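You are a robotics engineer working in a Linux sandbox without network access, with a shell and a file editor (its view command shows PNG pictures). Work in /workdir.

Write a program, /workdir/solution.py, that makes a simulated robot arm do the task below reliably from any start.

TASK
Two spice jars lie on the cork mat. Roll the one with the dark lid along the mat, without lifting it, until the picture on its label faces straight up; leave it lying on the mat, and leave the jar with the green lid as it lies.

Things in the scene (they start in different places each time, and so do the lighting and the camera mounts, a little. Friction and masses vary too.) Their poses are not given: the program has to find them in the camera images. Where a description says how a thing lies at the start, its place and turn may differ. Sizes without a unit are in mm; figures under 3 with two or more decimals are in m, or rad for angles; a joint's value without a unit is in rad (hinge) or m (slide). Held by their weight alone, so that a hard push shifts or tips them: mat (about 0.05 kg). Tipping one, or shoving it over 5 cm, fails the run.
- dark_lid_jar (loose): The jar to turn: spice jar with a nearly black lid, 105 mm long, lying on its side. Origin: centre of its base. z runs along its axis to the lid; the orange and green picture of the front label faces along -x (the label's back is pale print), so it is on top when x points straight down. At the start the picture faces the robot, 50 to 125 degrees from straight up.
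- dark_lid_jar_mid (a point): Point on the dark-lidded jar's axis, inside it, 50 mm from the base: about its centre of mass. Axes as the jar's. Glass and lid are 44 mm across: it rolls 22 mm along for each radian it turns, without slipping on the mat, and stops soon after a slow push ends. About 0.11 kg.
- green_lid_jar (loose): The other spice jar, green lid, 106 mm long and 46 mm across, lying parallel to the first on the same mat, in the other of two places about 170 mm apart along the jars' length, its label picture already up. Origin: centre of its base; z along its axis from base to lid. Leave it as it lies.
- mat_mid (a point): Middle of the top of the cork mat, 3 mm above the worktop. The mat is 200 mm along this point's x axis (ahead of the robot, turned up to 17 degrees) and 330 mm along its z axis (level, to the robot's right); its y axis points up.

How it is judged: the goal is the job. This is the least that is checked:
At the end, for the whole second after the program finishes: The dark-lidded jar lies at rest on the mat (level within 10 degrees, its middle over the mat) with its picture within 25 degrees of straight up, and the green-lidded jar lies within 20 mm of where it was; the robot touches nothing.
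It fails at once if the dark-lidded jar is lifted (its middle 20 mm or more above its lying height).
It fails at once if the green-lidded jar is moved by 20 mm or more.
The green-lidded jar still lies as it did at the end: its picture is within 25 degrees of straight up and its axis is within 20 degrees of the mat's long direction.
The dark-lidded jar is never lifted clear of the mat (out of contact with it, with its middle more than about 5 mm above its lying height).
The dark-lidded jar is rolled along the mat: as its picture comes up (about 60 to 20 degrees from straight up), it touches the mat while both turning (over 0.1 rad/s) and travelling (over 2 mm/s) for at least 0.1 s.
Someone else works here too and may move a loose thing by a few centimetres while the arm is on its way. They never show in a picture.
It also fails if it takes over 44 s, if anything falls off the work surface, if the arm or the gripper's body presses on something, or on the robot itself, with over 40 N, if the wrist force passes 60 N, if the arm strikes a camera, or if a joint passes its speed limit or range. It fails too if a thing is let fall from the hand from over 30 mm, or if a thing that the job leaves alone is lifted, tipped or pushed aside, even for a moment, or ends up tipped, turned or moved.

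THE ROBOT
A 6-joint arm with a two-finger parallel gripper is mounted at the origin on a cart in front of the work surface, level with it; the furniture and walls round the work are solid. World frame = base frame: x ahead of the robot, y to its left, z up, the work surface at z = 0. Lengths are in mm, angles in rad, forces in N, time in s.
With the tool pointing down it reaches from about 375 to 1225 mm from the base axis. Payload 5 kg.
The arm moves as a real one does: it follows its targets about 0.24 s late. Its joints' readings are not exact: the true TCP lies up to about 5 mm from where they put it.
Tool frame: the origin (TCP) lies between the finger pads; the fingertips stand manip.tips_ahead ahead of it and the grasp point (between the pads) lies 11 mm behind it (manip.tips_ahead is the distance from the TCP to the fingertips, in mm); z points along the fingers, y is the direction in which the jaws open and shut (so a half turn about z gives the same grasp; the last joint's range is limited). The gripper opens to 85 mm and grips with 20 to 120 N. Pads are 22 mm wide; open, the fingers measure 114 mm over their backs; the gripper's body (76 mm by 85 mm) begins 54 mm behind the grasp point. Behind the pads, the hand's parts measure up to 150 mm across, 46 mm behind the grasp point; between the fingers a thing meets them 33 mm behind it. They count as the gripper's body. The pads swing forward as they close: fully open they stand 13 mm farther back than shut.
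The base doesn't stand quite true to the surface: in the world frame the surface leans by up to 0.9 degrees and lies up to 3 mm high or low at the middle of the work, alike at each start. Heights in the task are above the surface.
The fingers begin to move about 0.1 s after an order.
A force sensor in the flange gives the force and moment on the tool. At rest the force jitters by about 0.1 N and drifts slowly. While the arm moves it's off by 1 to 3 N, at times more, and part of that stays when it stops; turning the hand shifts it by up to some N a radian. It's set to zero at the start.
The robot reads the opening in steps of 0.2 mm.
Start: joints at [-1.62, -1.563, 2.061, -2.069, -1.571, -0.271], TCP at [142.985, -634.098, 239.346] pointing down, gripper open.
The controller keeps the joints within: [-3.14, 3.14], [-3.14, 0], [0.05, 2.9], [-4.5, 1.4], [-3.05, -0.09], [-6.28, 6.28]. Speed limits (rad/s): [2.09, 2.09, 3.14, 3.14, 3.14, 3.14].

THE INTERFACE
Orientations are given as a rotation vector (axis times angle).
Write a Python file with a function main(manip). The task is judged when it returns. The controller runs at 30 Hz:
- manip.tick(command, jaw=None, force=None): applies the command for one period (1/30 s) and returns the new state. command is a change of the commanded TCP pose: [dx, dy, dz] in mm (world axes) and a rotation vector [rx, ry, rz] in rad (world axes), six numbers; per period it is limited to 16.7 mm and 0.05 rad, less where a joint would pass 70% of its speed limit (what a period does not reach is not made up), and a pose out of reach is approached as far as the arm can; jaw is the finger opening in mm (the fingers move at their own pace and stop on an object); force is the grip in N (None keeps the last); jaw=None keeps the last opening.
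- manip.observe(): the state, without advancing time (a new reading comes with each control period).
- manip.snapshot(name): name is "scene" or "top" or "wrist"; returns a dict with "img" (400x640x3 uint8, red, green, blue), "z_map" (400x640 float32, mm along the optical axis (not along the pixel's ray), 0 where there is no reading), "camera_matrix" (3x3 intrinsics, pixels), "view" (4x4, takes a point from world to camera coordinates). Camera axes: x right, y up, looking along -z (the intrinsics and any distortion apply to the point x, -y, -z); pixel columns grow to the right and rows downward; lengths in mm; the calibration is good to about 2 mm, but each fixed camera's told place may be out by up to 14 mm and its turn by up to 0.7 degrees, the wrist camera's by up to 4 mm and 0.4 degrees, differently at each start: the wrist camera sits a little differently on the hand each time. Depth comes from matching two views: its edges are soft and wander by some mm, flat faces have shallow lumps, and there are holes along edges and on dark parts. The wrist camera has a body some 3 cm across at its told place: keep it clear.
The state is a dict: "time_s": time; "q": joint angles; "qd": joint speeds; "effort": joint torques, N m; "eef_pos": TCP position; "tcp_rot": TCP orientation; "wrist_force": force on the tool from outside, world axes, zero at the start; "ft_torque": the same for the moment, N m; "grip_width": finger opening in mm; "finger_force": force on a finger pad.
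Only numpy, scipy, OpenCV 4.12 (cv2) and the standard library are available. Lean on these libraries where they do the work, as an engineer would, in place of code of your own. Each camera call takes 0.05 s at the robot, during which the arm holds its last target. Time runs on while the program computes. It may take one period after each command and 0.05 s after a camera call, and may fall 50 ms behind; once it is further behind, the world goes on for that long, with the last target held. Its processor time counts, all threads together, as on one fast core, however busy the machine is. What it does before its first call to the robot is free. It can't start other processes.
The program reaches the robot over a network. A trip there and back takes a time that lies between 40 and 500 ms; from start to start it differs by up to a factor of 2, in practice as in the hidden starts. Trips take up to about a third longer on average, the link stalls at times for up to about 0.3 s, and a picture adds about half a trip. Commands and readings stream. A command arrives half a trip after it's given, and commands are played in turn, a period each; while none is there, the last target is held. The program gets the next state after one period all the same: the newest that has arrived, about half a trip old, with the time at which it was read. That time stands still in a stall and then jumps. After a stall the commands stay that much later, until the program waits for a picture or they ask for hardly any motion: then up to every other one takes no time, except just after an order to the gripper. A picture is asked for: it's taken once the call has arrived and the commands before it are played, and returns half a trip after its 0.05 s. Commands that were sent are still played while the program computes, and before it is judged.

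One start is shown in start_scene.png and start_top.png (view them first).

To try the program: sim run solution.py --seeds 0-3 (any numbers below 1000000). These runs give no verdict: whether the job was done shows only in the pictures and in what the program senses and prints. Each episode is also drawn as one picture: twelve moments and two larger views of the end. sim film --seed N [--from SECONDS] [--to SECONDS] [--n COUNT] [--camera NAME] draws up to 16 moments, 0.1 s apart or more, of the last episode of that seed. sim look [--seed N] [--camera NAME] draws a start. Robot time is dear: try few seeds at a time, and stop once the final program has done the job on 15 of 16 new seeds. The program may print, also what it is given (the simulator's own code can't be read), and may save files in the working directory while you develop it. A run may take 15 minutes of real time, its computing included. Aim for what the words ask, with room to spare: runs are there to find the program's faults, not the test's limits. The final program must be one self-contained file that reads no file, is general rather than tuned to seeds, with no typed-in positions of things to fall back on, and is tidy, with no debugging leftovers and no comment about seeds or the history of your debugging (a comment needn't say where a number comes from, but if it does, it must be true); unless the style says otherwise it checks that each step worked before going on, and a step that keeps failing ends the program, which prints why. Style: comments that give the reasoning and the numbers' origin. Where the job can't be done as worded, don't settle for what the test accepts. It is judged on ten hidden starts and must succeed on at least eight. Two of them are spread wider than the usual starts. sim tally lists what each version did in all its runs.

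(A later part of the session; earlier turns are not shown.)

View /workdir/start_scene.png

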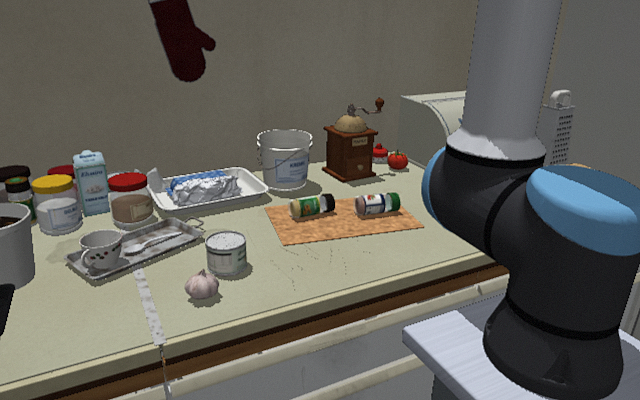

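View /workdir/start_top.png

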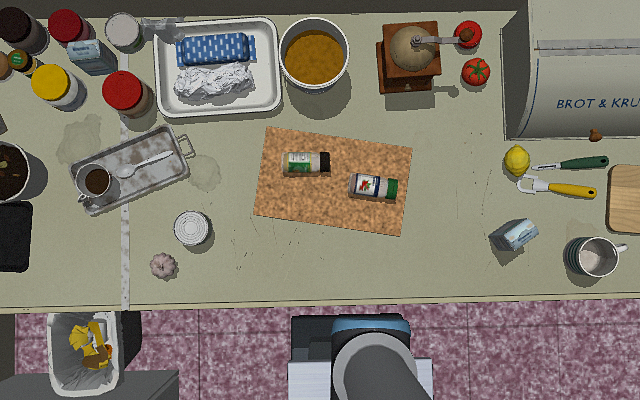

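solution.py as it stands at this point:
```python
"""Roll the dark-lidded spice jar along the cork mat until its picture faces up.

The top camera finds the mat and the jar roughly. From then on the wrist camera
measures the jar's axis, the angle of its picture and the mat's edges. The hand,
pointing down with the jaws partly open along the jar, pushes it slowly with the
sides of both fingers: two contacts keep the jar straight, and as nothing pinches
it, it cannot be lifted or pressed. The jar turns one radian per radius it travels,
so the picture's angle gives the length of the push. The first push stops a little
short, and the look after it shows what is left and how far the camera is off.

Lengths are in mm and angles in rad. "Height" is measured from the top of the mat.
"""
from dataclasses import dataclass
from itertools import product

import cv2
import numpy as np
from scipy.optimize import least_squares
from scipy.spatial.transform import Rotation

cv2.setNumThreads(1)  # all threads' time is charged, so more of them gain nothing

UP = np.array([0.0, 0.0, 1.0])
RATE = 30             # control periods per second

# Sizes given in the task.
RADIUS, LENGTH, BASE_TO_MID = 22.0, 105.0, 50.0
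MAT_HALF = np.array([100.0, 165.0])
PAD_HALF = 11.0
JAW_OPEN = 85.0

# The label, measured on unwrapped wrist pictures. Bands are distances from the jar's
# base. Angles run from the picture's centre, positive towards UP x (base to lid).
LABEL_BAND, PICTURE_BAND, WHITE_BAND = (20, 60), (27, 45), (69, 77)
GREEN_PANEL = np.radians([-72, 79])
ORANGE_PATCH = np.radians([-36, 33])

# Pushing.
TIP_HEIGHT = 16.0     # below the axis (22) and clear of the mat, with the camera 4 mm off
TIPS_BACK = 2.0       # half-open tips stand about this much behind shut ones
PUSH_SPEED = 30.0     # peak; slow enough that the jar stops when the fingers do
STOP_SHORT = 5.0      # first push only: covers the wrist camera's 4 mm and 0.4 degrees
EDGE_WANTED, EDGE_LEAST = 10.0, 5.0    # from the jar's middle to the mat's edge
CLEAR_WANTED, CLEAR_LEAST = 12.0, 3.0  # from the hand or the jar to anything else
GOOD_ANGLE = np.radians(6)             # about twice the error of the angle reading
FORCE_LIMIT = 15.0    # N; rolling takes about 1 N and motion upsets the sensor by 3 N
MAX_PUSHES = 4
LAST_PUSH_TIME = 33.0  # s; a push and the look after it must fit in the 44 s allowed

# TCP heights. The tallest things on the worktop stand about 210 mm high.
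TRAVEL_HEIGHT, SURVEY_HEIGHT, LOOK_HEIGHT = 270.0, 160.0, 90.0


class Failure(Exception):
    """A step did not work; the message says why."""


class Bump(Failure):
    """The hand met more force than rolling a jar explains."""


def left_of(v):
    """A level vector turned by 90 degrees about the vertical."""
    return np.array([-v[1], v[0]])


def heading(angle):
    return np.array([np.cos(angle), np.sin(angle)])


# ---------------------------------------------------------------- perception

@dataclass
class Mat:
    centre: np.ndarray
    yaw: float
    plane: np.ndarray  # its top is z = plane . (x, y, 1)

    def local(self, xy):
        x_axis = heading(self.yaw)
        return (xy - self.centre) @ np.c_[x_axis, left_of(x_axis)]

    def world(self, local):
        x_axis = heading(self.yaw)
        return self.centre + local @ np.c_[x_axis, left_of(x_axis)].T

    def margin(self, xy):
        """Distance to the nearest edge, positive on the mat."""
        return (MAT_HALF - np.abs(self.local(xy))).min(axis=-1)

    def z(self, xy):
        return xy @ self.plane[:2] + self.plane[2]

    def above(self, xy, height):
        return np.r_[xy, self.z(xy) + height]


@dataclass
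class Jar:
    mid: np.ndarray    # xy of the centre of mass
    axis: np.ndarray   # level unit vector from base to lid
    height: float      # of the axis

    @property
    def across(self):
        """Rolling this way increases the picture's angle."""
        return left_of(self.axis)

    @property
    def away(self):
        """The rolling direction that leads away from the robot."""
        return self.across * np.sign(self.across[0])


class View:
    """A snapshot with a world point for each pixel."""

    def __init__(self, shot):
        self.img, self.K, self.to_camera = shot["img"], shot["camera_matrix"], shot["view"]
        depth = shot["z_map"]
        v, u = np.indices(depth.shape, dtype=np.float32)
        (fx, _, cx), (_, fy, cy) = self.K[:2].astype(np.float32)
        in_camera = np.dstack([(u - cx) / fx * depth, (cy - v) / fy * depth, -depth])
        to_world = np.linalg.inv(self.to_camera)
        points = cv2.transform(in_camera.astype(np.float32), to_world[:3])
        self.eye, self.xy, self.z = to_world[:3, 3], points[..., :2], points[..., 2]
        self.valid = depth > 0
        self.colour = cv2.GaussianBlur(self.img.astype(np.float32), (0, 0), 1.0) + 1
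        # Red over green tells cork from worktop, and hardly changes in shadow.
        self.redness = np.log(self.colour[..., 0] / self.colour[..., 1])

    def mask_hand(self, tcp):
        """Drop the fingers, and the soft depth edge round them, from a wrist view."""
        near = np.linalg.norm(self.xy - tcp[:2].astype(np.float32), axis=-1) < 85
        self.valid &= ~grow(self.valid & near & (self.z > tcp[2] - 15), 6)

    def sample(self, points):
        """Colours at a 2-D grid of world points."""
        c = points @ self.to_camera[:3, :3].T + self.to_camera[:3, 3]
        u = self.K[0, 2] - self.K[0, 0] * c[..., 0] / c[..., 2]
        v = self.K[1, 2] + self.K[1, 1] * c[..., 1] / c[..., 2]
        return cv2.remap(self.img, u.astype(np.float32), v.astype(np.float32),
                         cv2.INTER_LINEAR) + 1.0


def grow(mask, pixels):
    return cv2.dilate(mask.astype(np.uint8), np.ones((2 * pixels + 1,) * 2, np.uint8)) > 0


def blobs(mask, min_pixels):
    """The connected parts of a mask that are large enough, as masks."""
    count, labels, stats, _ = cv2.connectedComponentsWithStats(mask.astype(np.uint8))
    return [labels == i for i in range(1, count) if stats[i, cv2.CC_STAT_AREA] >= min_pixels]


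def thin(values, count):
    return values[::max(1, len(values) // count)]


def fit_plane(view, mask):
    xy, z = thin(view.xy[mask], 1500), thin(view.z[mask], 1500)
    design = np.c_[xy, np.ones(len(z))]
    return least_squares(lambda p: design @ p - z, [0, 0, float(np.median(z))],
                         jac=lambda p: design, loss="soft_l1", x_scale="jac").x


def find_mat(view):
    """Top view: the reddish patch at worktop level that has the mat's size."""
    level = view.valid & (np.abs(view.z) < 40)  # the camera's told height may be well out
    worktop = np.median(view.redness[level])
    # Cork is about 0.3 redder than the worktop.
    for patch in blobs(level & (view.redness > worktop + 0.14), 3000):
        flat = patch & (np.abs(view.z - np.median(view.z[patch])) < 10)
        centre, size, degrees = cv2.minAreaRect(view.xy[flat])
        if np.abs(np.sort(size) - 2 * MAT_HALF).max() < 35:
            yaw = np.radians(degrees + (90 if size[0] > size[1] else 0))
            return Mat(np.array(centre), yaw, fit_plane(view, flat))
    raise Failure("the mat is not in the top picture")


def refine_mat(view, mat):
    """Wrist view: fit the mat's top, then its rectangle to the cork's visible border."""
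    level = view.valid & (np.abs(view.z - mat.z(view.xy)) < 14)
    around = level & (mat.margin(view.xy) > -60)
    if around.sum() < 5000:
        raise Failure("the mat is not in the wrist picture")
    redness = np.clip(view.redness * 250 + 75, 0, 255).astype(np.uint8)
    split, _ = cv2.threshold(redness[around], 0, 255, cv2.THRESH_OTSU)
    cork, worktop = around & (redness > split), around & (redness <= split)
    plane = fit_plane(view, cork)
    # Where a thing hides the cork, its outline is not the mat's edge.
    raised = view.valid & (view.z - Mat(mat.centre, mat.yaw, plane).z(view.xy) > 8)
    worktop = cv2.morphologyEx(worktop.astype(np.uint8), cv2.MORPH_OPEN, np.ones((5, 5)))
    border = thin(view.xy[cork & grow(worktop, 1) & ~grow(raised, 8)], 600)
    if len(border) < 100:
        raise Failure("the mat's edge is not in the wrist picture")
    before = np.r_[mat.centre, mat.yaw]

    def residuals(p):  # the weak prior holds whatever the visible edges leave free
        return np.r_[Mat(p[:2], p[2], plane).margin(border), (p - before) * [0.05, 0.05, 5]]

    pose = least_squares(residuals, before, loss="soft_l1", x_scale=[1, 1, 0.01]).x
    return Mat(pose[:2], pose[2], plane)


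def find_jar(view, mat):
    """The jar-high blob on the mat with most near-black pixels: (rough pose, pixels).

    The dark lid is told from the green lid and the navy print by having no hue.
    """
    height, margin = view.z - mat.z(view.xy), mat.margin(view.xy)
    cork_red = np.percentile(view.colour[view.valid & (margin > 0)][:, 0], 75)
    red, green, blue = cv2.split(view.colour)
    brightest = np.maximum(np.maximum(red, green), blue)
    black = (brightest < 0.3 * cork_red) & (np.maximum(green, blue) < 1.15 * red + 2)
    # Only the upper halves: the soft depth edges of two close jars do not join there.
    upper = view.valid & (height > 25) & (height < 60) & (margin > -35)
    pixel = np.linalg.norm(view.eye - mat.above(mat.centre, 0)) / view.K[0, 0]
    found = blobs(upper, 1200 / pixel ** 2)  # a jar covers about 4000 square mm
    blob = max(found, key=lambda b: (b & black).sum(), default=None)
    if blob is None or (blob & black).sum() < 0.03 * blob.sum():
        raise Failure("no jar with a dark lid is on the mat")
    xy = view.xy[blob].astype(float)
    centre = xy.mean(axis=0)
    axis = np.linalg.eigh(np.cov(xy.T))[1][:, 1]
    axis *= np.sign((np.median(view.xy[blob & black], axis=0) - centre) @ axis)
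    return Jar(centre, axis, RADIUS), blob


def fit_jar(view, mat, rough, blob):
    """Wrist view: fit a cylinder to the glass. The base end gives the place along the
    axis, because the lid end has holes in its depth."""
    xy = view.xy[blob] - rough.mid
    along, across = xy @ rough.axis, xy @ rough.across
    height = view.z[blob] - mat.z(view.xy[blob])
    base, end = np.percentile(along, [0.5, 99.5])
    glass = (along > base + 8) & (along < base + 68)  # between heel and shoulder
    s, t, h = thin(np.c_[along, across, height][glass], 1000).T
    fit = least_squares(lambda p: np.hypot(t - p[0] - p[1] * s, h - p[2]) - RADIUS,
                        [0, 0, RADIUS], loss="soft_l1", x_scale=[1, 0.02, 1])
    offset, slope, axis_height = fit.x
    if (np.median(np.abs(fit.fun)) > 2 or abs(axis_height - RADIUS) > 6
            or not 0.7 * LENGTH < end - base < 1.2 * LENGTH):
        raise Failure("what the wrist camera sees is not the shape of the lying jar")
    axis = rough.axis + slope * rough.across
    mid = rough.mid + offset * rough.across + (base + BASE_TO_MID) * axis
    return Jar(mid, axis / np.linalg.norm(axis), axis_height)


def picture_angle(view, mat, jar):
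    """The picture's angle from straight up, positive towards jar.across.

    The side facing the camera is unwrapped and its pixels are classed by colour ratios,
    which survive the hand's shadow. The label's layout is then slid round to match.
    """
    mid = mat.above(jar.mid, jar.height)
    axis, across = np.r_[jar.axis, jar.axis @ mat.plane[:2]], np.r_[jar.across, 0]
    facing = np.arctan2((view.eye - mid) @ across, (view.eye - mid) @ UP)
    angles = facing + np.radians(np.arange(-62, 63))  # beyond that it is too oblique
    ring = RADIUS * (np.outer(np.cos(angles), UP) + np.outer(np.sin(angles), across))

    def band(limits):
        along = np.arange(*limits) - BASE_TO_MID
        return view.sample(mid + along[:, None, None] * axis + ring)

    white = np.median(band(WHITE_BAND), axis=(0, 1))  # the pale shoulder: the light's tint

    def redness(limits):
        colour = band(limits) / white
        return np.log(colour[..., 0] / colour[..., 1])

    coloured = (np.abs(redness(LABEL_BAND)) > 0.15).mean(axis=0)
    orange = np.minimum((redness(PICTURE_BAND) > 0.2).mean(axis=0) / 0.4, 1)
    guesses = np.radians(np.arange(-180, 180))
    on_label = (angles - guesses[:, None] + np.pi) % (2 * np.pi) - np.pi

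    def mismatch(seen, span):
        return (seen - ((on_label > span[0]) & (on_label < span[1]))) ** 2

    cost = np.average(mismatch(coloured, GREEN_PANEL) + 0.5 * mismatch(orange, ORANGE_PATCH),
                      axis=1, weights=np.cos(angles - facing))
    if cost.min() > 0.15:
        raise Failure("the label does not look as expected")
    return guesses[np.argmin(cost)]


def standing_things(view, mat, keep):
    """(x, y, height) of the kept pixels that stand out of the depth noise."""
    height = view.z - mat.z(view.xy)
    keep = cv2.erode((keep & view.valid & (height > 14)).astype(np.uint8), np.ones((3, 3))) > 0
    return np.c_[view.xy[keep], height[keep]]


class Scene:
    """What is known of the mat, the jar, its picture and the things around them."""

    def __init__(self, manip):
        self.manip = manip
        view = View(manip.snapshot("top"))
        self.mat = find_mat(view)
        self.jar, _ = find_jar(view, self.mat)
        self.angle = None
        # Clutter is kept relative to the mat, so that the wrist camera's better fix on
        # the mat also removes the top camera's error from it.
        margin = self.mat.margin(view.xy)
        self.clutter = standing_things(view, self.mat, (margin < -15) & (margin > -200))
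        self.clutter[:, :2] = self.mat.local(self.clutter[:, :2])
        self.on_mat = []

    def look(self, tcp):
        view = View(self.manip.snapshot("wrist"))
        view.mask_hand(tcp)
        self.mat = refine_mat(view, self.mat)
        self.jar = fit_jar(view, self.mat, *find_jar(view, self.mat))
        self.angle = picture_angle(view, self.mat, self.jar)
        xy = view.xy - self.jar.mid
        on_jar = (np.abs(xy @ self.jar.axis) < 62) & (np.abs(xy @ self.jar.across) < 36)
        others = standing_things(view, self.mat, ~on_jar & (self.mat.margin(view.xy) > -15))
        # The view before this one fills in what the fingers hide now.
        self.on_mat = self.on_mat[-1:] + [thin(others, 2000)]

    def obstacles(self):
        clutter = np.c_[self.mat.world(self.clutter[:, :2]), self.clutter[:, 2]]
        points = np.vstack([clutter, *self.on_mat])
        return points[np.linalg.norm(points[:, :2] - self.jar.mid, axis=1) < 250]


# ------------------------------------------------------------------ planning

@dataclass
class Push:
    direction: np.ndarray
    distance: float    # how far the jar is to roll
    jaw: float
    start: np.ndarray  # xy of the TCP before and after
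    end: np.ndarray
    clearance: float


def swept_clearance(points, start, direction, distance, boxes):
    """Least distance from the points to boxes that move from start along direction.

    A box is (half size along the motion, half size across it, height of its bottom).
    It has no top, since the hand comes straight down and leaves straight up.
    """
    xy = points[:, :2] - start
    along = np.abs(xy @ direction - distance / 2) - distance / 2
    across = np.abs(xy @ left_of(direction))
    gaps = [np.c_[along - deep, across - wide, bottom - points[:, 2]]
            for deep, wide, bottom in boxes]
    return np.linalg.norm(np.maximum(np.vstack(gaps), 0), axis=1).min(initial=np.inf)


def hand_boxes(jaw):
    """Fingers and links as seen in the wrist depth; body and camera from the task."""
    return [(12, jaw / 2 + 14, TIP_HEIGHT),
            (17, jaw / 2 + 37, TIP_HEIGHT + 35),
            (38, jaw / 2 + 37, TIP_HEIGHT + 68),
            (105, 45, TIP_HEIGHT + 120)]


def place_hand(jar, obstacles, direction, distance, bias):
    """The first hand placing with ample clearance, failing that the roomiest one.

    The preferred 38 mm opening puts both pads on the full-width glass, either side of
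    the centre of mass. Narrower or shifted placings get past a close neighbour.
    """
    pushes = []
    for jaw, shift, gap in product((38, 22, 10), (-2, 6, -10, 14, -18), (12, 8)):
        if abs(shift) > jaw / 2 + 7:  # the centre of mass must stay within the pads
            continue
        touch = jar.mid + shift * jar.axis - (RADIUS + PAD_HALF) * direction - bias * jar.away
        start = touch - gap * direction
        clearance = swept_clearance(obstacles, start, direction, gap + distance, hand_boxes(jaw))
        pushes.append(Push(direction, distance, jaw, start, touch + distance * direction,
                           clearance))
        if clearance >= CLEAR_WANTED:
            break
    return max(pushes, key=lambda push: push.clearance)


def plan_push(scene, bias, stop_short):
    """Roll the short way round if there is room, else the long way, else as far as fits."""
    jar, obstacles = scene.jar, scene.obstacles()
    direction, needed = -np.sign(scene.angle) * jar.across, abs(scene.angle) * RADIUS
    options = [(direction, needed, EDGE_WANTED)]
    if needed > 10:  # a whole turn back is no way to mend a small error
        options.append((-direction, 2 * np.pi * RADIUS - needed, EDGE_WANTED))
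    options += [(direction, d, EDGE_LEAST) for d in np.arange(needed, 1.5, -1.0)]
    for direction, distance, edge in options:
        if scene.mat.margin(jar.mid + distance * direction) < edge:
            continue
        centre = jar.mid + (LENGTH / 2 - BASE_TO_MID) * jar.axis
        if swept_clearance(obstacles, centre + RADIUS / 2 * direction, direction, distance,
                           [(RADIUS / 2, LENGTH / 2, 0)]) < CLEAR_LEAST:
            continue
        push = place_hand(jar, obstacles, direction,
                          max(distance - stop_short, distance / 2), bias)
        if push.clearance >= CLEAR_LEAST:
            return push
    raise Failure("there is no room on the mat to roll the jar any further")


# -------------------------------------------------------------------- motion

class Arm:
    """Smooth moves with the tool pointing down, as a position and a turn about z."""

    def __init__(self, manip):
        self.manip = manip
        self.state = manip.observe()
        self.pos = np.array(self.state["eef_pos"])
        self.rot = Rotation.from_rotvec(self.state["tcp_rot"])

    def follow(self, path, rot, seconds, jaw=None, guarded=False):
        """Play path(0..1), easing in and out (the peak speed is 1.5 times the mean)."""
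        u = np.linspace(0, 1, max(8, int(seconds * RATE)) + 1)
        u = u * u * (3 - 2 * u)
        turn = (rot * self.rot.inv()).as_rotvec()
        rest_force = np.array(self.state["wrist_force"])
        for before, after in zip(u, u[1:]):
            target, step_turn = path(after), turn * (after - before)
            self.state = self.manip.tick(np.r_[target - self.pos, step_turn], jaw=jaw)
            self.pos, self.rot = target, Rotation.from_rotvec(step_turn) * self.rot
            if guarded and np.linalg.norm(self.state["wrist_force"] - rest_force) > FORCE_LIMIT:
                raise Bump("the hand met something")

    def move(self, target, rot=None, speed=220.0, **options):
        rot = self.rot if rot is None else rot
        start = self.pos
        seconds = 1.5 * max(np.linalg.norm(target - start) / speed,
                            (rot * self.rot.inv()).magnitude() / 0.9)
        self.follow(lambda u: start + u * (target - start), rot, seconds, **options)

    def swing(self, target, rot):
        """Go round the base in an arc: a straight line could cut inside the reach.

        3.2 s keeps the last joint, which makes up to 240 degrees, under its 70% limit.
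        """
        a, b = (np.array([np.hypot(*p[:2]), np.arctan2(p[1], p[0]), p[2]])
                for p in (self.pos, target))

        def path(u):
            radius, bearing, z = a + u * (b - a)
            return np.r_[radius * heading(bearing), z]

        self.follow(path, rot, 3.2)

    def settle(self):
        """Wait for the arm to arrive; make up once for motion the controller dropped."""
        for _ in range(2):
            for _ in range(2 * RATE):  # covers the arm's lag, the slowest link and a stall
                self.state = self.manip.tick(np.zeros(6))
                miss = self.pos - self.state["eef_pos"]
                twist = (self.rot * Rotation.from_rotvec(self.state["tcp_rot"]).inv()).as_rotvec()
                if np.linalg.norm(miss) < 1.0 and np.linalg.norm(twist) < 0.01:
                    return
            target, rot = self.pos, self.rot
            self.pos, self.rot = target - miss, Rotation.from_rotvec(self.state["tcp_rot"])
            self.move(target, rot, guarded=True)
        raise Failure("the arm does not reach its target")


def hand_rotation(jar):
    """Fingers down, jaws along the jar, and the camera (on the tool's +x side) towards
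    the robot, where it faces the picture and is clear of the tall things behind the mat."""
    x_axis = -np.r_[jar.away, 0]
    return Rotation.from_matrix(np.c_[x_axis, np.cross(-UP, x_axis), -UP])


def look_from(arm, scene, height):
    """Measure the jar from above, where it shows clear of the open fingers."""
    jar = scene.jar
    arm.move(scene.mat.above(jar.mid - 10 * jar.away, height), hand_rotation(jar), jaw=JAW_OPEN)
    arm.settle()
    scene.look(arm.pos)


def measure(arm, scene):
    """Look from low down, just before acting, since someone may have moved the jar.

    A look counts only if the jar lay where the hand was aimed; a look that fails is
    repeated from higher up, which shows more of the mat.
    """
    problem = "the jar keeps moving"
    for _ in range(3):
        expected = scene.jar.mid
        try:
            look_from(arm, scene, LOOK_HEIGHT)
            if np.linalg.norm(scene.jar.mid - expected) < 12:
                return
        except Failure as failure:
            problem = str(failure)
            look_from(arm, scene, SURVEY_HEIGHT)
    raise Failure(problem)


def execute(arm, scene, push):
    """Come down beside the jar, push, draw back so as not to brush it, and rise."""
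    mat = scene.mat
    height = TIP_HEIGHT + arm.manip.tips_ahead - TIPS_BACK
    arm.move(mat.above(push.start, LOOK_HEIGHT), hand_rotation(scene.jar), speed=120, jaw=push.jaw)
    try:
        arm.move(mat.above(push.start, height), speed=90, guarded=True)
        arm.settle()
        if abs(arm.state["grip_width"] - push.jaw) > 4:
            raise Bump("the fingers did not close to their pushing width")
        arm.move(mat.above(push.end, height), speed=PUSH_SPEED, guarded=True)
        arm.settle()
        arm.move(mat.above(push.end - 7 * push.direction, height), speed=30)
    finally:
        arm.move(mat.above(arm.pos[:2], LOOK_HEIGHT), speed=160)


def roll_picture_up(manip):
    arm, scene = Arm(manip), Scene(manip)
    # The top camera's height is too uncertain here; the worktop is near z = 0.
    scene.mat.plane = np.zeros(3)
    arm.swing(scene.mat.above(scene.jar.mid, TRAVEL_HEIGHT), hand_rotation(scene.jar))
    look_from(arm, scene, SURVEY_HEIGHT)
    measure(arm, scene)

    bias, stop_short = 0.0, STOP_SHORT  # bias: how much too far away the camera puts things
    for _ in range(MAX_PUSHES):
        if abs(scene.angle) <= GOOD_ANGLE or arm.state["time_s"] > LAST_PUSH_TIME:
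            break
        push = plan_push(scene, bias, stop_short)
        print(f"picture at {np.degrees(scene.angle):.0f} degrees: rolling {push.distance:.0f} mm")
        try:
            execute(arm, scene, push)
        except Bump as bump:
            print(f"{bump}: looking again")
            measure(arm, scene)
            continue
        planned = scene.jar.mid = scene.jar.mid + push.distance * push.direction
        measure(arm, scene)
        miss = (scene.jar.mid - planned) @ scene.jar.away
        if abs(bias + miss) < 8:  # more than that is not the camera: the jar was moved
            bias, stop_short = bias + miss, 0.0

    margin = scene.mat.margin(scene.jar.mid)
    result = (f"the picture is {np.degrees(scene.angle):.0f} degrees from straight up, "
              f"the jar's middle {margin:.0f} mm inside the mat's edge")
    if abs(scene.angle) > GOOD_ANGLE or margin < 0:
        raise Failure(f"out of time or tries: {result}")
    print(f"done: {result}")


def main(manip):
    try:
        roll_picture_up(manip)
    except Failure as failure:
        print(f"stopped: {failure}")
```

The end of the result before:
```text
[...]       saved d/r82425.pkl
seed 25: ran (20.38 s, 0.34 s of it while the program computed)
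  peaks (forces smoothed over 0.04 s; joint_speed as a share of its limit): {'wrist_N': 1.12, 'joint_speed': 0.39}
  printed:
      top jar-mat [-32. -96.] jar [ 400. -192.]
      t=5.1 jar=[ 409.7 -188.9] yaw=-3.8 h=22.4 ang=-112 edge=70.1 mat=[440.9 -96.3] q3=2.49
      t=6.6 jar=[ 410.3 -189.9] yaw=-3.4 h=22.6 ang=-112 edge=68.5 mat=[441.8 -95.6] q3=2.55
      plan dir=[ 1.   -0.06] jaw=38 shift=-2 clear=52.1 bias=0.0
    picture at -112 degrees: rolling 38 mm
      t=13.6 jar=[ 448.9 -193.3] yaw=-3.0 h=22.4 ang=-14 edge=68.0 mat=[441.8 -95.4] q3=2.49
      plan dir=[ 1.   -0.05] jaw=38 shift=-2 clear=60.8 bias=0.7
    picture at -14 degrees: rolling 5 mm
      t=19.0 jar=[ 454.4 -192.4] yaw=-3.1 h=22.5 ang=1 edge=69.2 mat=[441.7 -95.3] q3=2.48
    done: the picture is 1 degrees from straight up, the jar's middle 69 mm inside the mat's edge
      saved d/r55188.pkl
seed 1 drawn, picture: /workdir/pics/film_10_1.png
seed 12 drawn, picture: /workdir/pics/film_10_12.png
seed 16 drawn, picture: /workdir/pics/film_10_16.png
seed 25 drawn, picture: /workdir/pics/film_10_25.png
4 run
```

```bash
cd /workdir; cat > un.py <<'E'
import pickle,sys,cv2,numpy as np,solution as S
class M:
    def __init__(s,sh):s.sh=sh;s.k=0
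    def snapshot(s,n):return s.sh[s.k]
rows=[];pa=S.picture_angle
def p(view,mat,jar):
    mid=mat.above(jar.mid,jar.height);ax=np.r_[jar.axis,jar.axis@mat.plane[:2]];ac=np.r_[jar.across,0]
    an=np.radians(np.arange(-100,50,.5));ring=22*(np.outer(np.cos(an),S.UP)+np.outer(np.sin(an),ac))
    im=view.sample(mid+(np.arange(100,0,-.5)-50)[:,None,None]*ax+ring)
    w=np.median(im[46:62,40:260],axis=(0,1));r=np.log(im[...,0]/im[...,1]*w[1]/w[0])
    cl=np.zeros(im.shape,'u1')+128;cl[r>.2]=(0,128,255);cl[r<-.15]=(0,200,0)
    try:a=pa(view,mat,jar)
    except S.Failure:a=9
    o=np.hstack([(im-1).astype('u1')[...,::-1],cl,cv2.resize(view.img[...,::-1],(320,200))]);cv2.putText(o,f'{np.degrees(a):.0f} {w.round()}',(305,20),0,.6,(0,0,255),2);rows.append(o);return a
S.picture_angle=p
for f in sys.argv[1:]:
    sh=pickle.load(open(f,'rb'));m=M(sh);sc=S.Scene(m);sc.mat.plane=np.zeros(3)
    for m.k in range(1,len(sh)):sc.look(sh[m.k]['st']['eef_pos'])
if len(rows)%2:rows.append(rows[0]*0)
cv2.imwrite('a.png',np.vstack([np.hstack(rows[i:i+2]) for i in range(0,len(rows),2)]))
E
python3 un.py d/r677.pkl d/r82425.pkl d/r76583.pkl d/r55188.pkl
```

View /workdir/a.png

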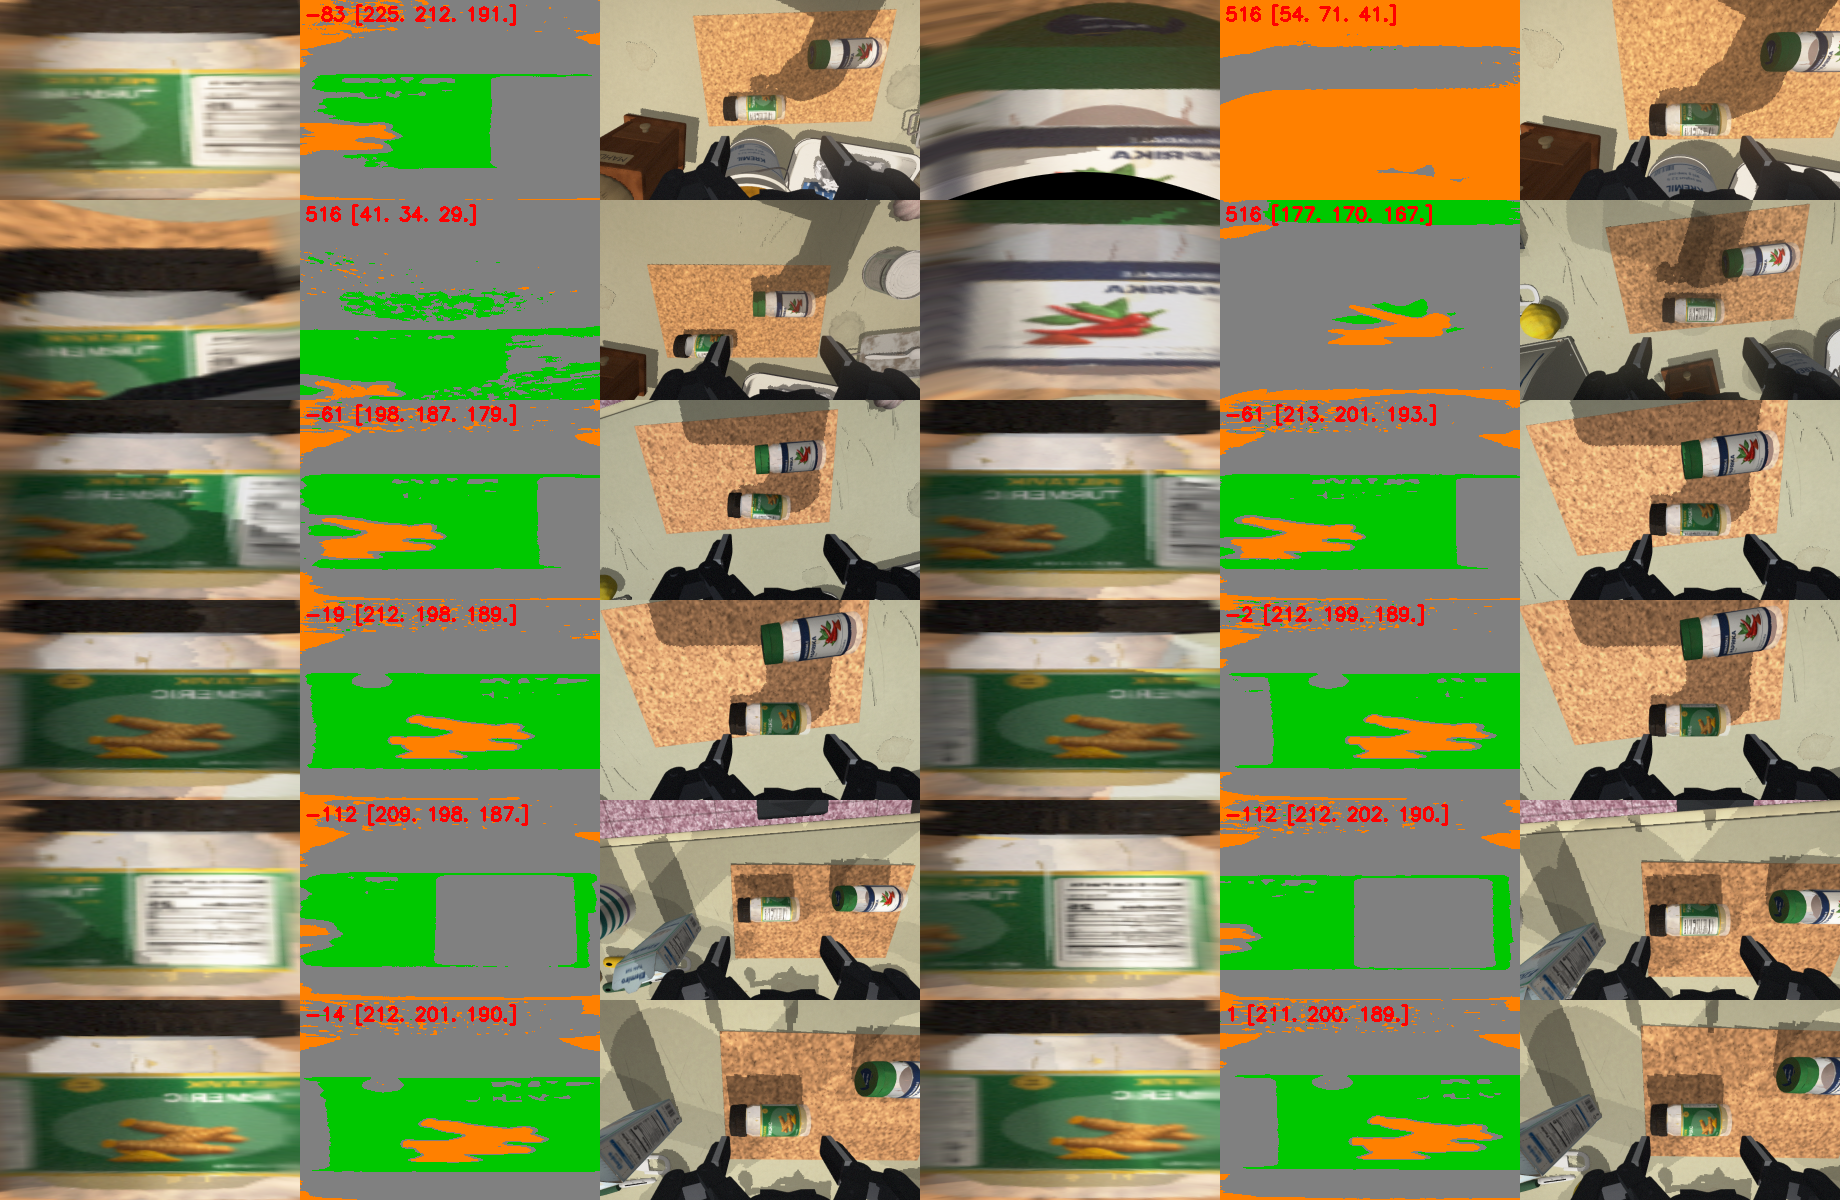

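```bash
cd /workdir; cat > lid.py <<'E'
import pickle,glob,cv2,numpy as np,solution as S
for f in sorted(glob.glob('d/[rw]*')):
    sh=pickle.load(open(f,'rb'));mat=None;print(f)
    for s in sh[:4]:
        v=S.View(s)
        if mat is None:mat=S.find_mat(v)
        else:
            if s is sh[1]:mat.plane=np.zeros(3)
            v.mask_hand(s['st']['eef_pos']);mat=S.refine_mat(v,mat)
        h,m=v.z-mat.z(v.xy),mat.margin(v.xy)
        px=np.linalg.norm(v.eye-mat.above(mat.centre,0))/v.K[0,0];o=[]
        for b in S.blobs(v.valid&(h>25)&(h<60)&(m>-35),1200/px**2):
            xy=v.xy[b];a=np.linalg.eigh(np.cov(xy.T))[1][:,1];t=xy@a;lo,hi=np.percentile(t,[1,99])
            o.append((int(hi-lo),[np.median(v.colour[b][k],0).astype(int).tolist() for k in (t<lo+14,t>hi-14)]))
        print('  ',int(np.percentile(v.colour[v.valid&(m>0)][:,0],75)),o)
E
python3 lid.py
```

```text
d/r55188.pkl
   191 [(96, [[67, 95, 52], [142, 122, 112]]), (106, [[62, 53, 42], [155, 135, 102]])]
   215 [(107, [[37, 61, 35], [210, 181, 157]]), (102, [[46, 39, 32], [190, 170, 130]])]
   211 [(69, [[40, 72, 39], [212, 208, 191]]), (100, [[38, 32, 27], [192, 169, 129]])]
   214 [(58, [[40, 73, 40], [113, 117, 126]]), (100, [[41, 34, 28], [195, 170, 127]])]
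d/r677.pkl
   188 [(102, [[34, 28, 22], [151, 131, 89]]), (104, [[38, 83, 37], [130, 107, 91]])]
   231 [(105, [[65, 71, 43], [218, 183, 147]]), (102, [[61, 49, 39], [202, 174, 125]])]
   234 [(73, [[56, 66, 40], [229, 219, 200]]), (102, [[55, 43, 34], [198, 170, 127]]), (63, [[115, 115, 115], [108, 109, 110]])]
   215 [(102, [[68, 96, 51], [156, 130, 113]]), (77, [[40, 33, 28], [76, 95, 63]])]
d/r76583.pkl
   194 [(104, [[34, 29, 23], [142, 124, 88]]), (100, [[35, 85, 39], [128, 104, 91]])]
   220 [(102, [[43, 100, 51], [151, 126, 115]]), (102, [[40, 34, 30], [172, 151, 113]])]
   232 [(102, [[31, 68, 35], [195, 165, 142]]), (101, [[28, 24, 21], [187, 166, 124]])]
   229 [(102, [[29, 65, 33], [206, 174, 148]]), (101, [[29, 24, 21], [186, 165, 123]])]
d/r82425.pkl
   173 [(104, [[36, 30, 24], [131, 116, 87]]), (99, [[36, 86, 40], [114, 98, 89]])]
   187 [(104, [[48, 61, 37], [185, 157, 132]]), (101, [[63, 52, 41], [164, 144, 109]])]
d/w549.pkl
   157 [(101, [[36, 81, 39], [135, 115, 100]]), (100, [[33, 28, 23], [144, 128, 92]])]
   179 [(102, [[38, 82, 45], [171, 155, 141]]), (101, [[24, 21, 19], [178, 161, 124]])]
   190 [(53, [[41, 70, 44], [98, 101, 109]]), (101, [[26, 23, 21], [191, 174, 134]])]
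   190 [(83, [[41, 77, 45], [176, 147, 139]]), (99, [[26, 23, 20], [196, 176, 135]])]
```

```bash
cd /workdir; cat > ed.py <<'E'
s=open('solution.py').read()
a=s.index('def find_jar');b=s.index('def fit_jar')
s=s[:a]+'''def find_jar(view, mat):
    """The jar-sized blob on the mat with a dark lid: (rough pose, pixels).

    A jar's darker end is its lid. In shadow the green lid is as dark as the other, but
    its green over red stayed above 1.09 in trial pictures, the dark lid's below 0.9.
    """
    height, margin = view.z - mat.z(view.xy), mat.margin(view.xy)
    cork_red = np.percentile(view.colour[view.valid & (margin > 0)][:, 0], 75)
    # Only the upper halves: the soft depth edges of two close jars do not join there.
    upper = view.valid & (height > 25) & (height < 60) & (margin > -35)
    pixel = np.linalg.norm(view.eye - mat.above(mat.centre, 0)) / view.K[0, 0]
    found = []
    for blob in blobs(upper, 1200 / pixel ** 2):  # a jar covers about 4000 square mm
        xy, colour = view.xy[blob].astype(float), view.colour[blob]
        axis = np.linalg.eigh(np.cov(xy.T))[1][:, 1]
        along = xy @ axis
        low, high = np.percentile(along, [1, 99])
        base, lid = (np.median(colour[end], axis=0)
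                     for end in (along < low + 14, along > high - 14))
        if base.sum() < lid.sum():
            lid, axis = base, -axis
        if (0.6 * LENGTH < high - low < 1.3 * LENGTH and lid[1] < lid[0] < 0.5 * cork_red
                and mat.margin(xy.mean(axis=0)) > -10):
            found.append((lid.sum(), Jar(xy.mean(axis=0), axis, RADIUS), blob))
    if not found:
        raise Failure("no jar with a dark lid is on the mat")
    return min(found, key=lambda candidate: candidate[0])[1:]


'''+s[b:]
s=s.replace('''        self.jar, _ = find_jar(view, self.mat)
''','''        try:
            self.jar, _ = find_jar(view, self.mat)
        except Failure:  # from 1.4 m two close jars may merge: search from the mat's middle
            self.jar = Jar(self.mat.centre, left_of(heading(self.mat.yaw)), RADIUS)
''')
s=s.replace('''        self.jar = fit_jar(view, self.mat, *find_jar(view, self.mat))
''','''        self.jar, blob = find_jar(view, self.mat)  # aims the next look, should the fit fail
        self.jar = fit_jar(view, self.mat, self.jar, blob)
''')
a=s.index('def look_from');b=s.index('def execute')
s=s[:a]+'''def measure(arm, scene, height=LOOK_HEIGHT):
    """Look from above the jar, where it shows clear of the open fingers.

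    Someone may move the jar, so only a low look that finds it where the hand was aimed
    counts. A look that fails is repeated from higher up, which shows more of the mat.
    """
    problem = "the jar keeps moving"
    for _ in range(6):
        aimed = scene.jar
        arm.move(scene.mat.above(aimed.mid - 10 * aimed.away, height), hand_rotation(aimed),
                 jaw=JAW_OPEN)
        arm.settle()
        try:
            scene.look(arm.pos)
        except Failure as failure:
            problem, height = str(failure), min(height + 50, TRAVEL_HEIGHT)
            continue
        if height == LOOK_HEIGHT and np.linalg.norm(scene.jar.mid - aimed.mid) < 12:
            return
        height = LOOK_HEIGHT
    raise Failure(problem)


'''+s[b:]
s=s.replace('''    look_from(arm, scene, SURVEY_HEIGHT)
    measure(arm, scene)
''','''    measure(arm, scene, SURVEY_HEIGHT)
''')
s=s.replace('''    coloured = (np.abs(redness(LABEL_BAND)) > 0.15)''','''    coloured = (np.abs(redness(LABEL_BAND)) > 0.1)''')
s=s.replace("    if cost.min() > 0.15:","    if cost.min() > 0.2:")
open('solution.py','w').write(s)
E
python3 ed.py; sed 's/    if cost.min() > 0.2:/    print(round(cost.min(),3),np.degrees(guesses[np.argmin(cost)]).round(),end="; ")\n&/' solution.py > soldbg.py
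cat > rep.py <<'E'
import pickle,glob,numpy as np,soldbg as S
class M:
    def __init__(s,sh):s.sh=sh;s.k=0
    def snapshot(s,n):return s.sh[s.k]
for f in sorted(glob.glob('d/r*')):
    sh=pickle.load(open(f,'rb'));m=M(sh);sc=S.Scene(m);sc.mat.plane=np.zeros(3);print('\n',f,end=' ')
    for m.k in range(1,len(sh)):
        try:sc.look(sh[m.k]['st']['eef_pos'])
        except S.Failure as e:print(e,end='; ')
E
python3 rep.py; echo; cat solution.py dbg_tail.py > dbg.py; sim run dbg.py --seeds 1,16,18,31
```

```text

 d/r55188.pkl 0.035 -111.0; 0.027 -112.0; 0.033 -15.0; 0.022 0.0; 
 d/r677.pkl 0.021 -83.0; 0.019 -84.0; 0.308 -85.0; the label does not look as expected; 
 d/r76583.pkl 0.025 -60.0; 0.024 -59.0; 0.02 -19.0; 0.032 -3.0; 
 d/r82425.pkl 0.049 -117.0; 
seed 1: ran (19.85 s, 0.36 s of it while the program computed)
  peaks (forces smoothed over 0.04 s; joint_speed as a share of its limit): {'wrist_N': 1.14, 'joint_speed': 0.45}
  printed:
      top jar-mat [ 70. -55.] jar [659.  80.]
      t=5.2 jar=[671.4  60.6] yaw=15.2 h=22.8 ang=-83 edge=45.9 mat=[601.1 111.6] q3=2.13
      t=6.6 jar=[671.3  60.8] yaw=15.2 h=22.6 ang=-84 edge=46.7 mat=[601.4 112. ] q3=2.17
      plan dir=[0.96 0.26] jaw=38 shift=-2 clear=23.0 bias=0.0
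    picture at -84 degrees: rolling 27 mm
      t=13.0 jar=[698.9  68.3] yaw=15.3 h=22.7 ang=-11 edge=17.3 mat=[600.9 111.8] q3=2.12
      plan dir=[0.96 0.26] jaw=38 shift=-2 clear=23.0 bias=1.4
    picture at -11 degrees: rolling 4 mm
      t=18.5 jar=[703.   69.1] yaw=15.3 h=22.5 ang=0 edge=12.7 mat=[600.6 111.7] q3=2.11
    done: the picture is 0 degrees from straight up, the jar's middle 13 mm inside the mat's edge
      saved d/r677.pkl
seed 16: ran (19.39 s, 0.44 s of it while the program computed)
  peaks (forces smoothed over 0.04 s; joint_speed as a share of its limit): {'wrist_N': 1.15, 'joint_speed': 0.47}
  printed:
      top jar-mat [ 47. -38.] jar [603. -94.]
      t=5.0 jar=[616.1 -85.7] yaw=-12.6 h=22.4 ang=-116 edge=48.1 mat=[567.4 -48.7] q3=2.23
      t=6.3 jar=[616.2 -85.2] yaw=-12.6 h=22.5 ang=-117 edge=47.8 mat=[567.1 -48.5] q3=2.26
      plan dir=[ 0.98 -0.22] jaw=38 shift=-2 clear=14.4 bias=0.0
    picture at -117 degrees: rolling 38 mm
      t=13.0 jar=[654.4 -94.1] yaw=-12.7 h=22.4 ang=-16 edge=8.1 mat=[566.3 -48.6] q3=2.19
      plan dir=[ 0.98 -0.22] jaw=38 shift=-2 clear=15.8 bias=1.2
    picture at -16 degrees: rolling 2 mm
      t=18.1 jar=[656.2 -95.6] yaw=-12.7 h=22.5 ang=-11 edge=6.1 mat=[566.4 -48.5] q3=2.18
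    stopped: there is no room on the mat to roll the jar any further
      saved d/r82425.pkl
seed 18: ran (19.6 s, 0.37 s of it while the program computed)
  peaks (forces smoothed over 0.04 s; joint_speed as a share of its limit): {'wrist_N': 1.99, 'joint_speed': 0.49}
  printed:
      top jar-mat [0. 0.] jar [583. -36.]
      t=5.2 jar=[624.4  -6.4] yaw=3.4 h=22.5 ang=-95 edge=68.1 mat=[580.3 -49.5] q3=2.27
      t=6.6 jar=[624.5  -4.5] yaw=3.9 h=22.6 ang=-97 edge=67.8 mat=[579.7 -48.8] q3=2.26
      plan dir=[1.   0.07] jaw=38 shift=-2 clear=17.3 bias=0.0
    picture at -97 degrees: rolling 32 mm
      t=13.0 jar=[658.2  -2.8] yaw=3.9 h=22.7 ang=-10 edge=35.4 mat=[579.6 -48.7] q3=2.20
      plan dir=[1.   0.07] jaw=38 shift=-2 clear=26.0 bias=1.6
    picture at -10 degrees: rolling 4 mm
      t=18.3 jar=[662.1  -2.5] yaw=3.9 h=22.6 ang=0 edge=31.8 mat=[579.5 -48.8] q3=2.19
    done: the picture is 0 degrees from straight up, the jar's middle 32 mm inside the mat's edge
      saved d/r9758.pkl
seed 31: ran (19.68 s, 0.46 s of it while the program computed)
  peaks (forces smoothed over 0.04 s; joint_speed as a share of its limit): {'wrist_N': 1.11, 'joint_speed': 0.44}
  printed:
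      top jar-mat [ 42. -82.] jar [ 508. -176.]
      t=5.1 jar=[ 494.1 -178.2] yaw=-10.7 h=22.4 ang=-65 edge=55.1 mat=[450.5 -97.3] q3=2.35
      t=6.6 jar=[ 493.7 -178.5] yaw=-11.2 h=22.5 ang=-65 edge=55.5 mat=[450.3 -97.3] q3=2.43
      plan dir=[ 0.98 -0.19] jaw=38 shift=-2 clear=48.3 bias=0.0
    picture at -65 degrees: rolling 20 mm
      t=12.8 jar=[ 510.6 -181.3] yaw=-11.5 h=22.5 ang=-23 edge=38.2 mat=[450.2 -97.3] q3=2.40
      plan dir=[ 0.98 -0.2 ] jaw=38 shift=-2 clear=55.5 bias=-2.9
    picture at -23 degrees: rolling 9 mm
      t=18.3 jar=[ 519.2 -183.7] yaw=-11.3 h=22.5 ang=-1 edge=28.8 mat=[449.7 -97.3] q3=2.39
    done: the picture is -1 degrees from straight up, the jar's middle 29 mm inside the mat's edge
      saved d/r79296.pkl
seed 1 drawn, picture: /workdir/pics/film_14_1.png
seed 16 drawn, picture: /workdir/pics/film_14_16.png
seed 18 drawn, picture: /workdir/pics/film_14_18.png
seed 31 drawn, picture: /workdir/pics/film_14_31.png
4 run
```

```bash
cd /workdir; cat > t2.py <<'E'
import pickle,cv2,numpy as np,solution as S
from rep import M
sh=pickle.load(open('d/r82425.pkl','rb'));m=M(sh);sc=S.Scene(m);sc.mat.plane=np.zeros(3)
for m.k in (1,2):sc.look(sh[m.k]['st']['eef_pos'])
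j=sc.jar;ob=sc.obstacles();d=2*np.pi*22-abs(sc.angle)*22
print('\n',d,sc.mat.margin(j.mid-d*j.away),S.swept_clearance(ob,j.mid+2.5*j.axis-11*j.away,-j.away,d,[(11,52.5,0)]),S.place_hand(j,ob,-j.away,d,0))
v=S.View(pickle.load(open('d/r9758.pkl','rb'))[0]);mat=S.find_mat(v);h=v.z-mat.z(v.xy)
for b in S.blobs(v.valid&(h>25)&(h<60)&(mat.margin(v.xy)>-35),200):
    xy=v.xy[b];a=np.linalg.eigh(np.cov(xy.T))[1][:,1];t=xy@a;lo,hi=np.percentile(t,[1,99])
    print(b.sum(),int(hi-lo),[np.median(v.colour[b][k],0).astype(int).tolist() for k in (t<lo+14,t>hi-14)],np.percentile(v.colour[v.valid&(mat.margin(v.xy)>0)][:,0],75))
hh=cv2.applyColorMap(np.clip(h*4+20,0,255).astype('u1'),2);hh[~v.valid]=0
c=lambda a:cv2.resize(a[90:240,270:470],(640,480))[:400]
cv2.imwrite('a.png',np.vstack([np.hstack([c(v.img[...,::-1]),c(hh)]),np.hstack([sh[2]['img'],sh[-1]['img']])[...,::-1]]))
E
python3 t2.py
```

View /workdir/a.png

```text

 d/r55188.pkl 0.035 -111.0; 0.027 -112.0; 0.033 -15.0; 0.022 0.0; 
 d/r677.pkl 0.021 -83.0; 0.019 -84.0; 0.02 -11.0; 0.022 0.0; 
 d/r76583.pkl 0.025 -60.0; 0.024 -59.0; 0.02 -19.0; 0.032 -3.0; 
 d/r79296.pkl 0.021 -65.0; 0.019 -65.0; 0.021 -23.0; 0.023 -1.0; 
 d/r82425.pkl 0.049 -116.0; 0.045 -117.0; 0.023 -16.0; 0.027 -11.0; 
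 d/r9758.pkl 0.02 -95.0; 0.016 -97.0; 0.024 -10.0; 0.019 0.0; 
 93.30530181161684 59.725471252435476 0.0 Push(direction=array([-0.97575377,  0.21887115]), distance=np.float64(93.30530181161684), jaw=38, start=array([660.5778317 , -93.12242128]), end=array([557.82578638, -70.0741291 ]), clearance=np.float64(0.0))
623 80 [[135, 130, 121], [141, 126, 88]] 155.27599
887 102 [[34, 76, 35], [114, 99, 87]] 155.27599
```

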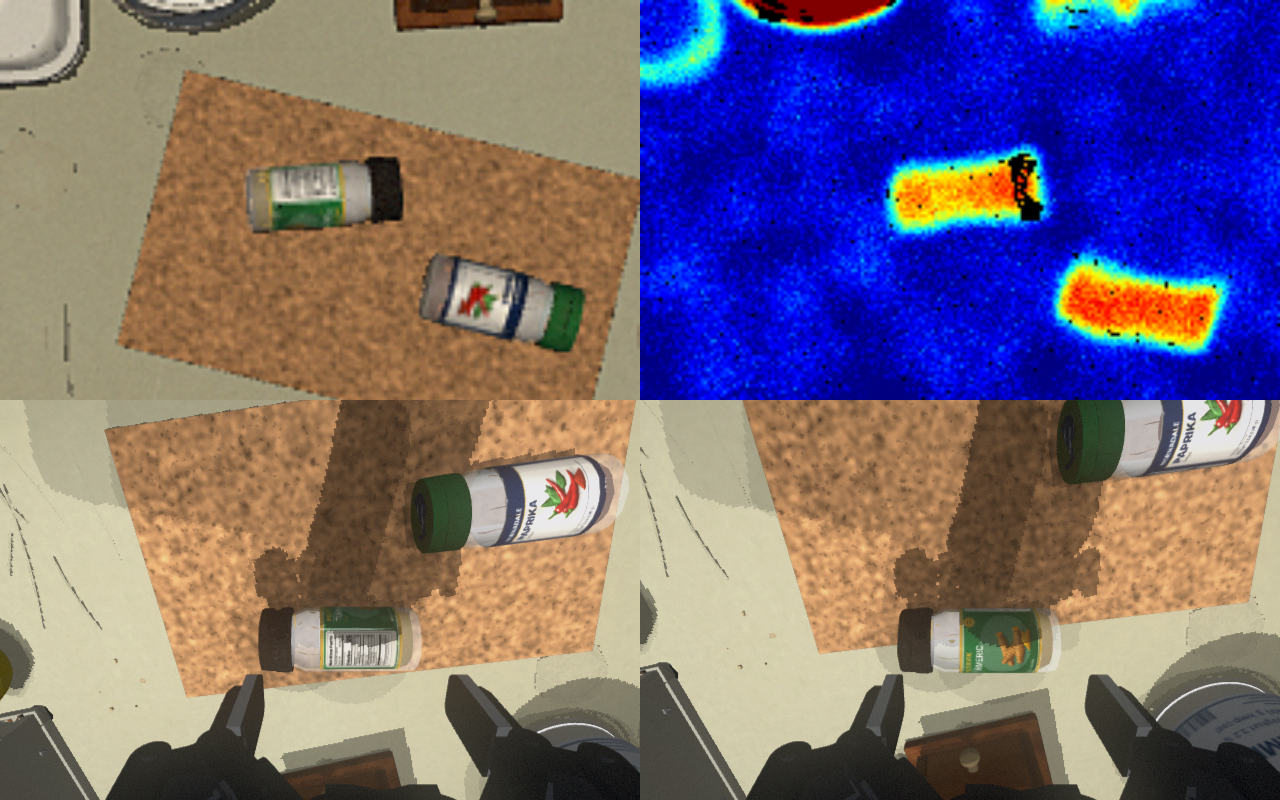

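```bash
cd /workdir; cat > ed.py <<'E'
s=open('solution.py').read()
def r(a,b):
    global s
    assert s.count(a)==1,a
    s=s.replace(a,b)
r('''        depth = shot["z_map"]
''','''        depth = shot["z_map"]
        # Holes on dark parts (the lid, the fingers) take the closest depth around them.
        closest = cv2.erode(np.where(depth > 0, depth, np.float32(1e6)), np.ones((11, 11)))
        depth = np.where((depth == 0) & (closest < 1e6) & (self.img.max(axis=2) < 70),
                         closest, depth)
''')
r('''EDGE_WANTED, EDGE_LEAST = 10.0, 5.0    # from the jar's middle to the mat's edge
''','''EDGE_WANTED, EDGE_TIGHT, EDGE_LEAST = 10.0, 6.0, 3.5  # the jar's middle to the mat's edge
''')
r('''    options += [(direction, d, EDGE_LEAST) for d in np.arange(needed, 1.5, -1.0)]
''','''    # Boxed in: give up to 5 mm (13 degrees) of roll before going any nearer to the edge.
    options += [(direction, d, EDGE_TIGHT if needed - d < 5 else EDGE_LEAST)
                for d in np.arange(needed, 1.5, -0.5)]
''')
r('''    raise Failure("there is no room on the mat to roll the jar any further")''',
'''    raise Failure(f"no room to roll the jar any further: {scene.summary()}")''')
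r('''    def obstacles(self):''','''    def summary(self):
        return (f"the picture is {np.degrees(self.angle):.0f} degrees from straight up, the "
                f"jar's middle {self.mat.margin(self.jar.mid):.0f} mm inside the mat's edge")

    def obstacles(self):''')
a=s.index('    margin = scene.mat.margin(scene.jar.mid)\n');b=s.index('def main')
s=s[:a]+'''    if abs(scene.angle) > GOOD_ANGLE or scene.mat.margin(scene.jar.mid) < 0:
        raise Failure(f"the pushes did not do it: {scene.summary()}")
    print(f"done: {scene.summary()}")


'''+s[b:]
r('''        self.rot = Rotation.from_rotvec(self.state["tcp_rot"])

    def follow(self, path, rot, seconds, jaw=None, guarded=False):''','''        self.rot = Rotation.from_rotvec(self.state["tcp_rot"])
        self.rest_force = None

    @contextmanager
    def guarded(self):
        """Within this, a change of force raises Bump. Turning the hand would upset it."""
        self.rest_force = np.array(self.state["wrist_force"])
        try:
            yield
        finally:
            self.rest_force = None

    def tick(self, command, jaw=None):
        self.state = self.manip.tick(command, jaw=jaw)
        self.pos = self.pos + command[:3]
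        self.rot = Rotation.from_rotvec(command[3:]) * self.rot
        if (self.rest_force is not None
                and np.linalg.norm(self.state["wrist_force"] - self.rest_force) > FORCE_LIMIT):
            raise Bump("the hand met something")

    def follow(self, path, rot, seconds, jaw=None):''')
a=s.index('        rest_force = np.array(self.state["wrist_force"])\n        for');b=s.index('    def move')
s=s[:a]+'''        for before, after in zip(u, u[1:]):
            self.tick(np.r_[path(after) - self.pos, turn * (after - before)], jaw)

'''+s[b:]
r("speed=220.0, **options):","speed=220.0, jaw=None):")
r("rot, seconds, **options)","rot, seconds, jaw)")
r("                self.state = self.manip.tick(np.zeros(6))","                self.tick(np.zeros(6))")
r("self.move(target, rot, guarded=True)","self.move(target, rot)")
r("from dataclasses","from contextlib import contextmanager\nfrom dataclasses")
a=s.index('        arm.move(mat.above(push.start, height)');b=s.index('        arm.move(mat.above(push.end - 7')
s=s[:a]+'''        with arm.guarded():
            arm.move(mat.above(push.start, height), speed=90)
            arm.settle()
            if abs(arm.state["grip_width"] - push.jaw) > 4:
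                raise Bump("the fingers did not close to their pushing width")
            arm.move(mat.above(push.end, height), speed=PUSH_SPEED)
            arm.settle()
'''+s[b:]
r('''    """Roll the short way round if there is room, else the long way, else as far as fits."""''','''    """Roll the short way round if there is room, else the long way, else as far as fits.

    Away from the robot is the short way at the start, but may lead off the mat's far edge.
    """''')
open('solution.py','w').write(s)
E
python3 ed.py; sed 's/    if cost.min() > 0.2:/    print(round(cost.min(),3),np.degrees(guesses[np.argmin(cost)]).round(),end="; ")\n&/; s/^        self.angle = None/&; print(self.jar.mid-self.mat.centre,end="")/' solution.py > soldbg.py; python3 rep.py; echo
cat solution.py dbg_tail.py | sed 's/    options = \[(direction, needed, EDGE_WANTED)\]/    options = [(direction, needed, EDGE_WANTED if needed<15 else 999)]/' > dbg_long.py
cat solution.py dbg_tail.py | sed 's/^STOP_SHORT = 5.0/STOP_SHORT = -8.0/' > dbg_over.py
sim run dbg_long.py --seeds 31; sim run dbg_over.py --seeds 20
```

```text
[-31.85746523 -96.19420258]
 d/r55188.pkl 0.035 -111.0; 0.03 -112.0; 0.032 -15.0; 0.023 0.0; [ 69.87905282 -55.47900591]
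 d/r677.pkl 0.021 -83.0; 0.019 -84.0; 0.022 -11.0; 0.023 0.0; [50.47205442 19.00804007]
 d/r76583.pkl 0.024 -60.0; 0.025 -59.0; 0.019 -19.0; 0.03 -3.0; [ 41.47687372 -82.07889508]
 d/r79296.pkl 0.02 -65.0; 0.019 -65.0; 0.02 -23.0; 0.021 -1.0; [ 47.46737872 -38.05677805]
 d/r82425.pkl 0.049 -116.0; 0.043 -117.0; 0.023 -16.0; 0.027 -11.0; [42.63976942 38.49144464]
 d/r9758.pkl 0.021 -95.0; 0.015 -97.0; 0.023 -10.0; 0.019 0.0; 
seed 31: ran (18.57 s, 0.28 s of it while the program computed)
  peaks (forces smoothed over 0.04 s; joint_speed as a share of its limit): {'wrist_N': 1.28, 'joint_speed': 0.44}
  printed:
      top jar-mat [ 41. -82.] jar [ 508. -176.]
      t=5.1 jar=[ 494. -178.] yaw=-11.1 h=22.3 ang=-65 edge=55.3 mat=[450.5 -97.2] q3=2.35
      t=6.4 jar=[ 493.7 -178.4] yaw=-11.3 h=22.4 ang=-65 edge=55.4 mat=[450.3 -97.1] q3=2.43
      plan dir=[-0.98  0.2 ] jaw=38 shift=-2 clear=40.0 bias=0.0
    picture at -65 degrees: rolling 108 mm
      t=17.2 jar=[ 383.7 -157.1] yaw=-11.3 h=22.5 ang=5 edge=34.5 mat=[450.4 -97.3] q3=2.60
    done: the picture is 5 degrees from straight up, the jar's middle 35 mm inside the mat's edge
      saved d/r79296.pkl
seed 31 drawn, picture: /workdir/pics/film_15_31.png
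1 run
seed 20: ran (21.06 s, 0.28 s of it while the program computed)
  peaks (forces smoothed over 0.04 s; joint_speed as a share of its limit): {'wrist_N': 2.32, 'joint_speed': 0.42}
  printed:
      top jar-mat [-24.  58.] jar [513.  83.]
      t=5.0 jar=[516.6 100.6] yaw=21.2 h=22.6 ang=-126 edge=75.3 mat=[542.3  35.7] q3=2.38
      t=6.3 jar=[516.5 100.8] yaw=20.6 h=22.6 ang=-128 edge=75.3 mat=[542.1  36.2] q3=2.43
      plan dir=[0.94 0.35] jaw=38 shift=-2 clear=46.5 bias=0.0
    picture at -128 degrees: rolling 57 mm
      t=14.2 jar=[569.4 121.1] yaw=20.7 h=22.7 ang=16 edge=71.5 mat=[542.   35.8] q3=2.33
      plan dir=[-0.94 -0.35] jaw=38 shift=-2 clear=36.8 bias=-0.5
    picture at 16 degrees: rolling 6 mm
      t=19.7 jar=[563.3 118.6] yaw=20.8 h=22.6 ang=0 edge=77.7 mat=[542.   35.6] q3=2.34
    done: the picture is 0 degrees from straight up, the jar's middle 78 mm inside the mat's edge
      saved d/r64484.pkl
seed 20 drawn, picture: /workdir/pics/film_16_20.png
1 run
```

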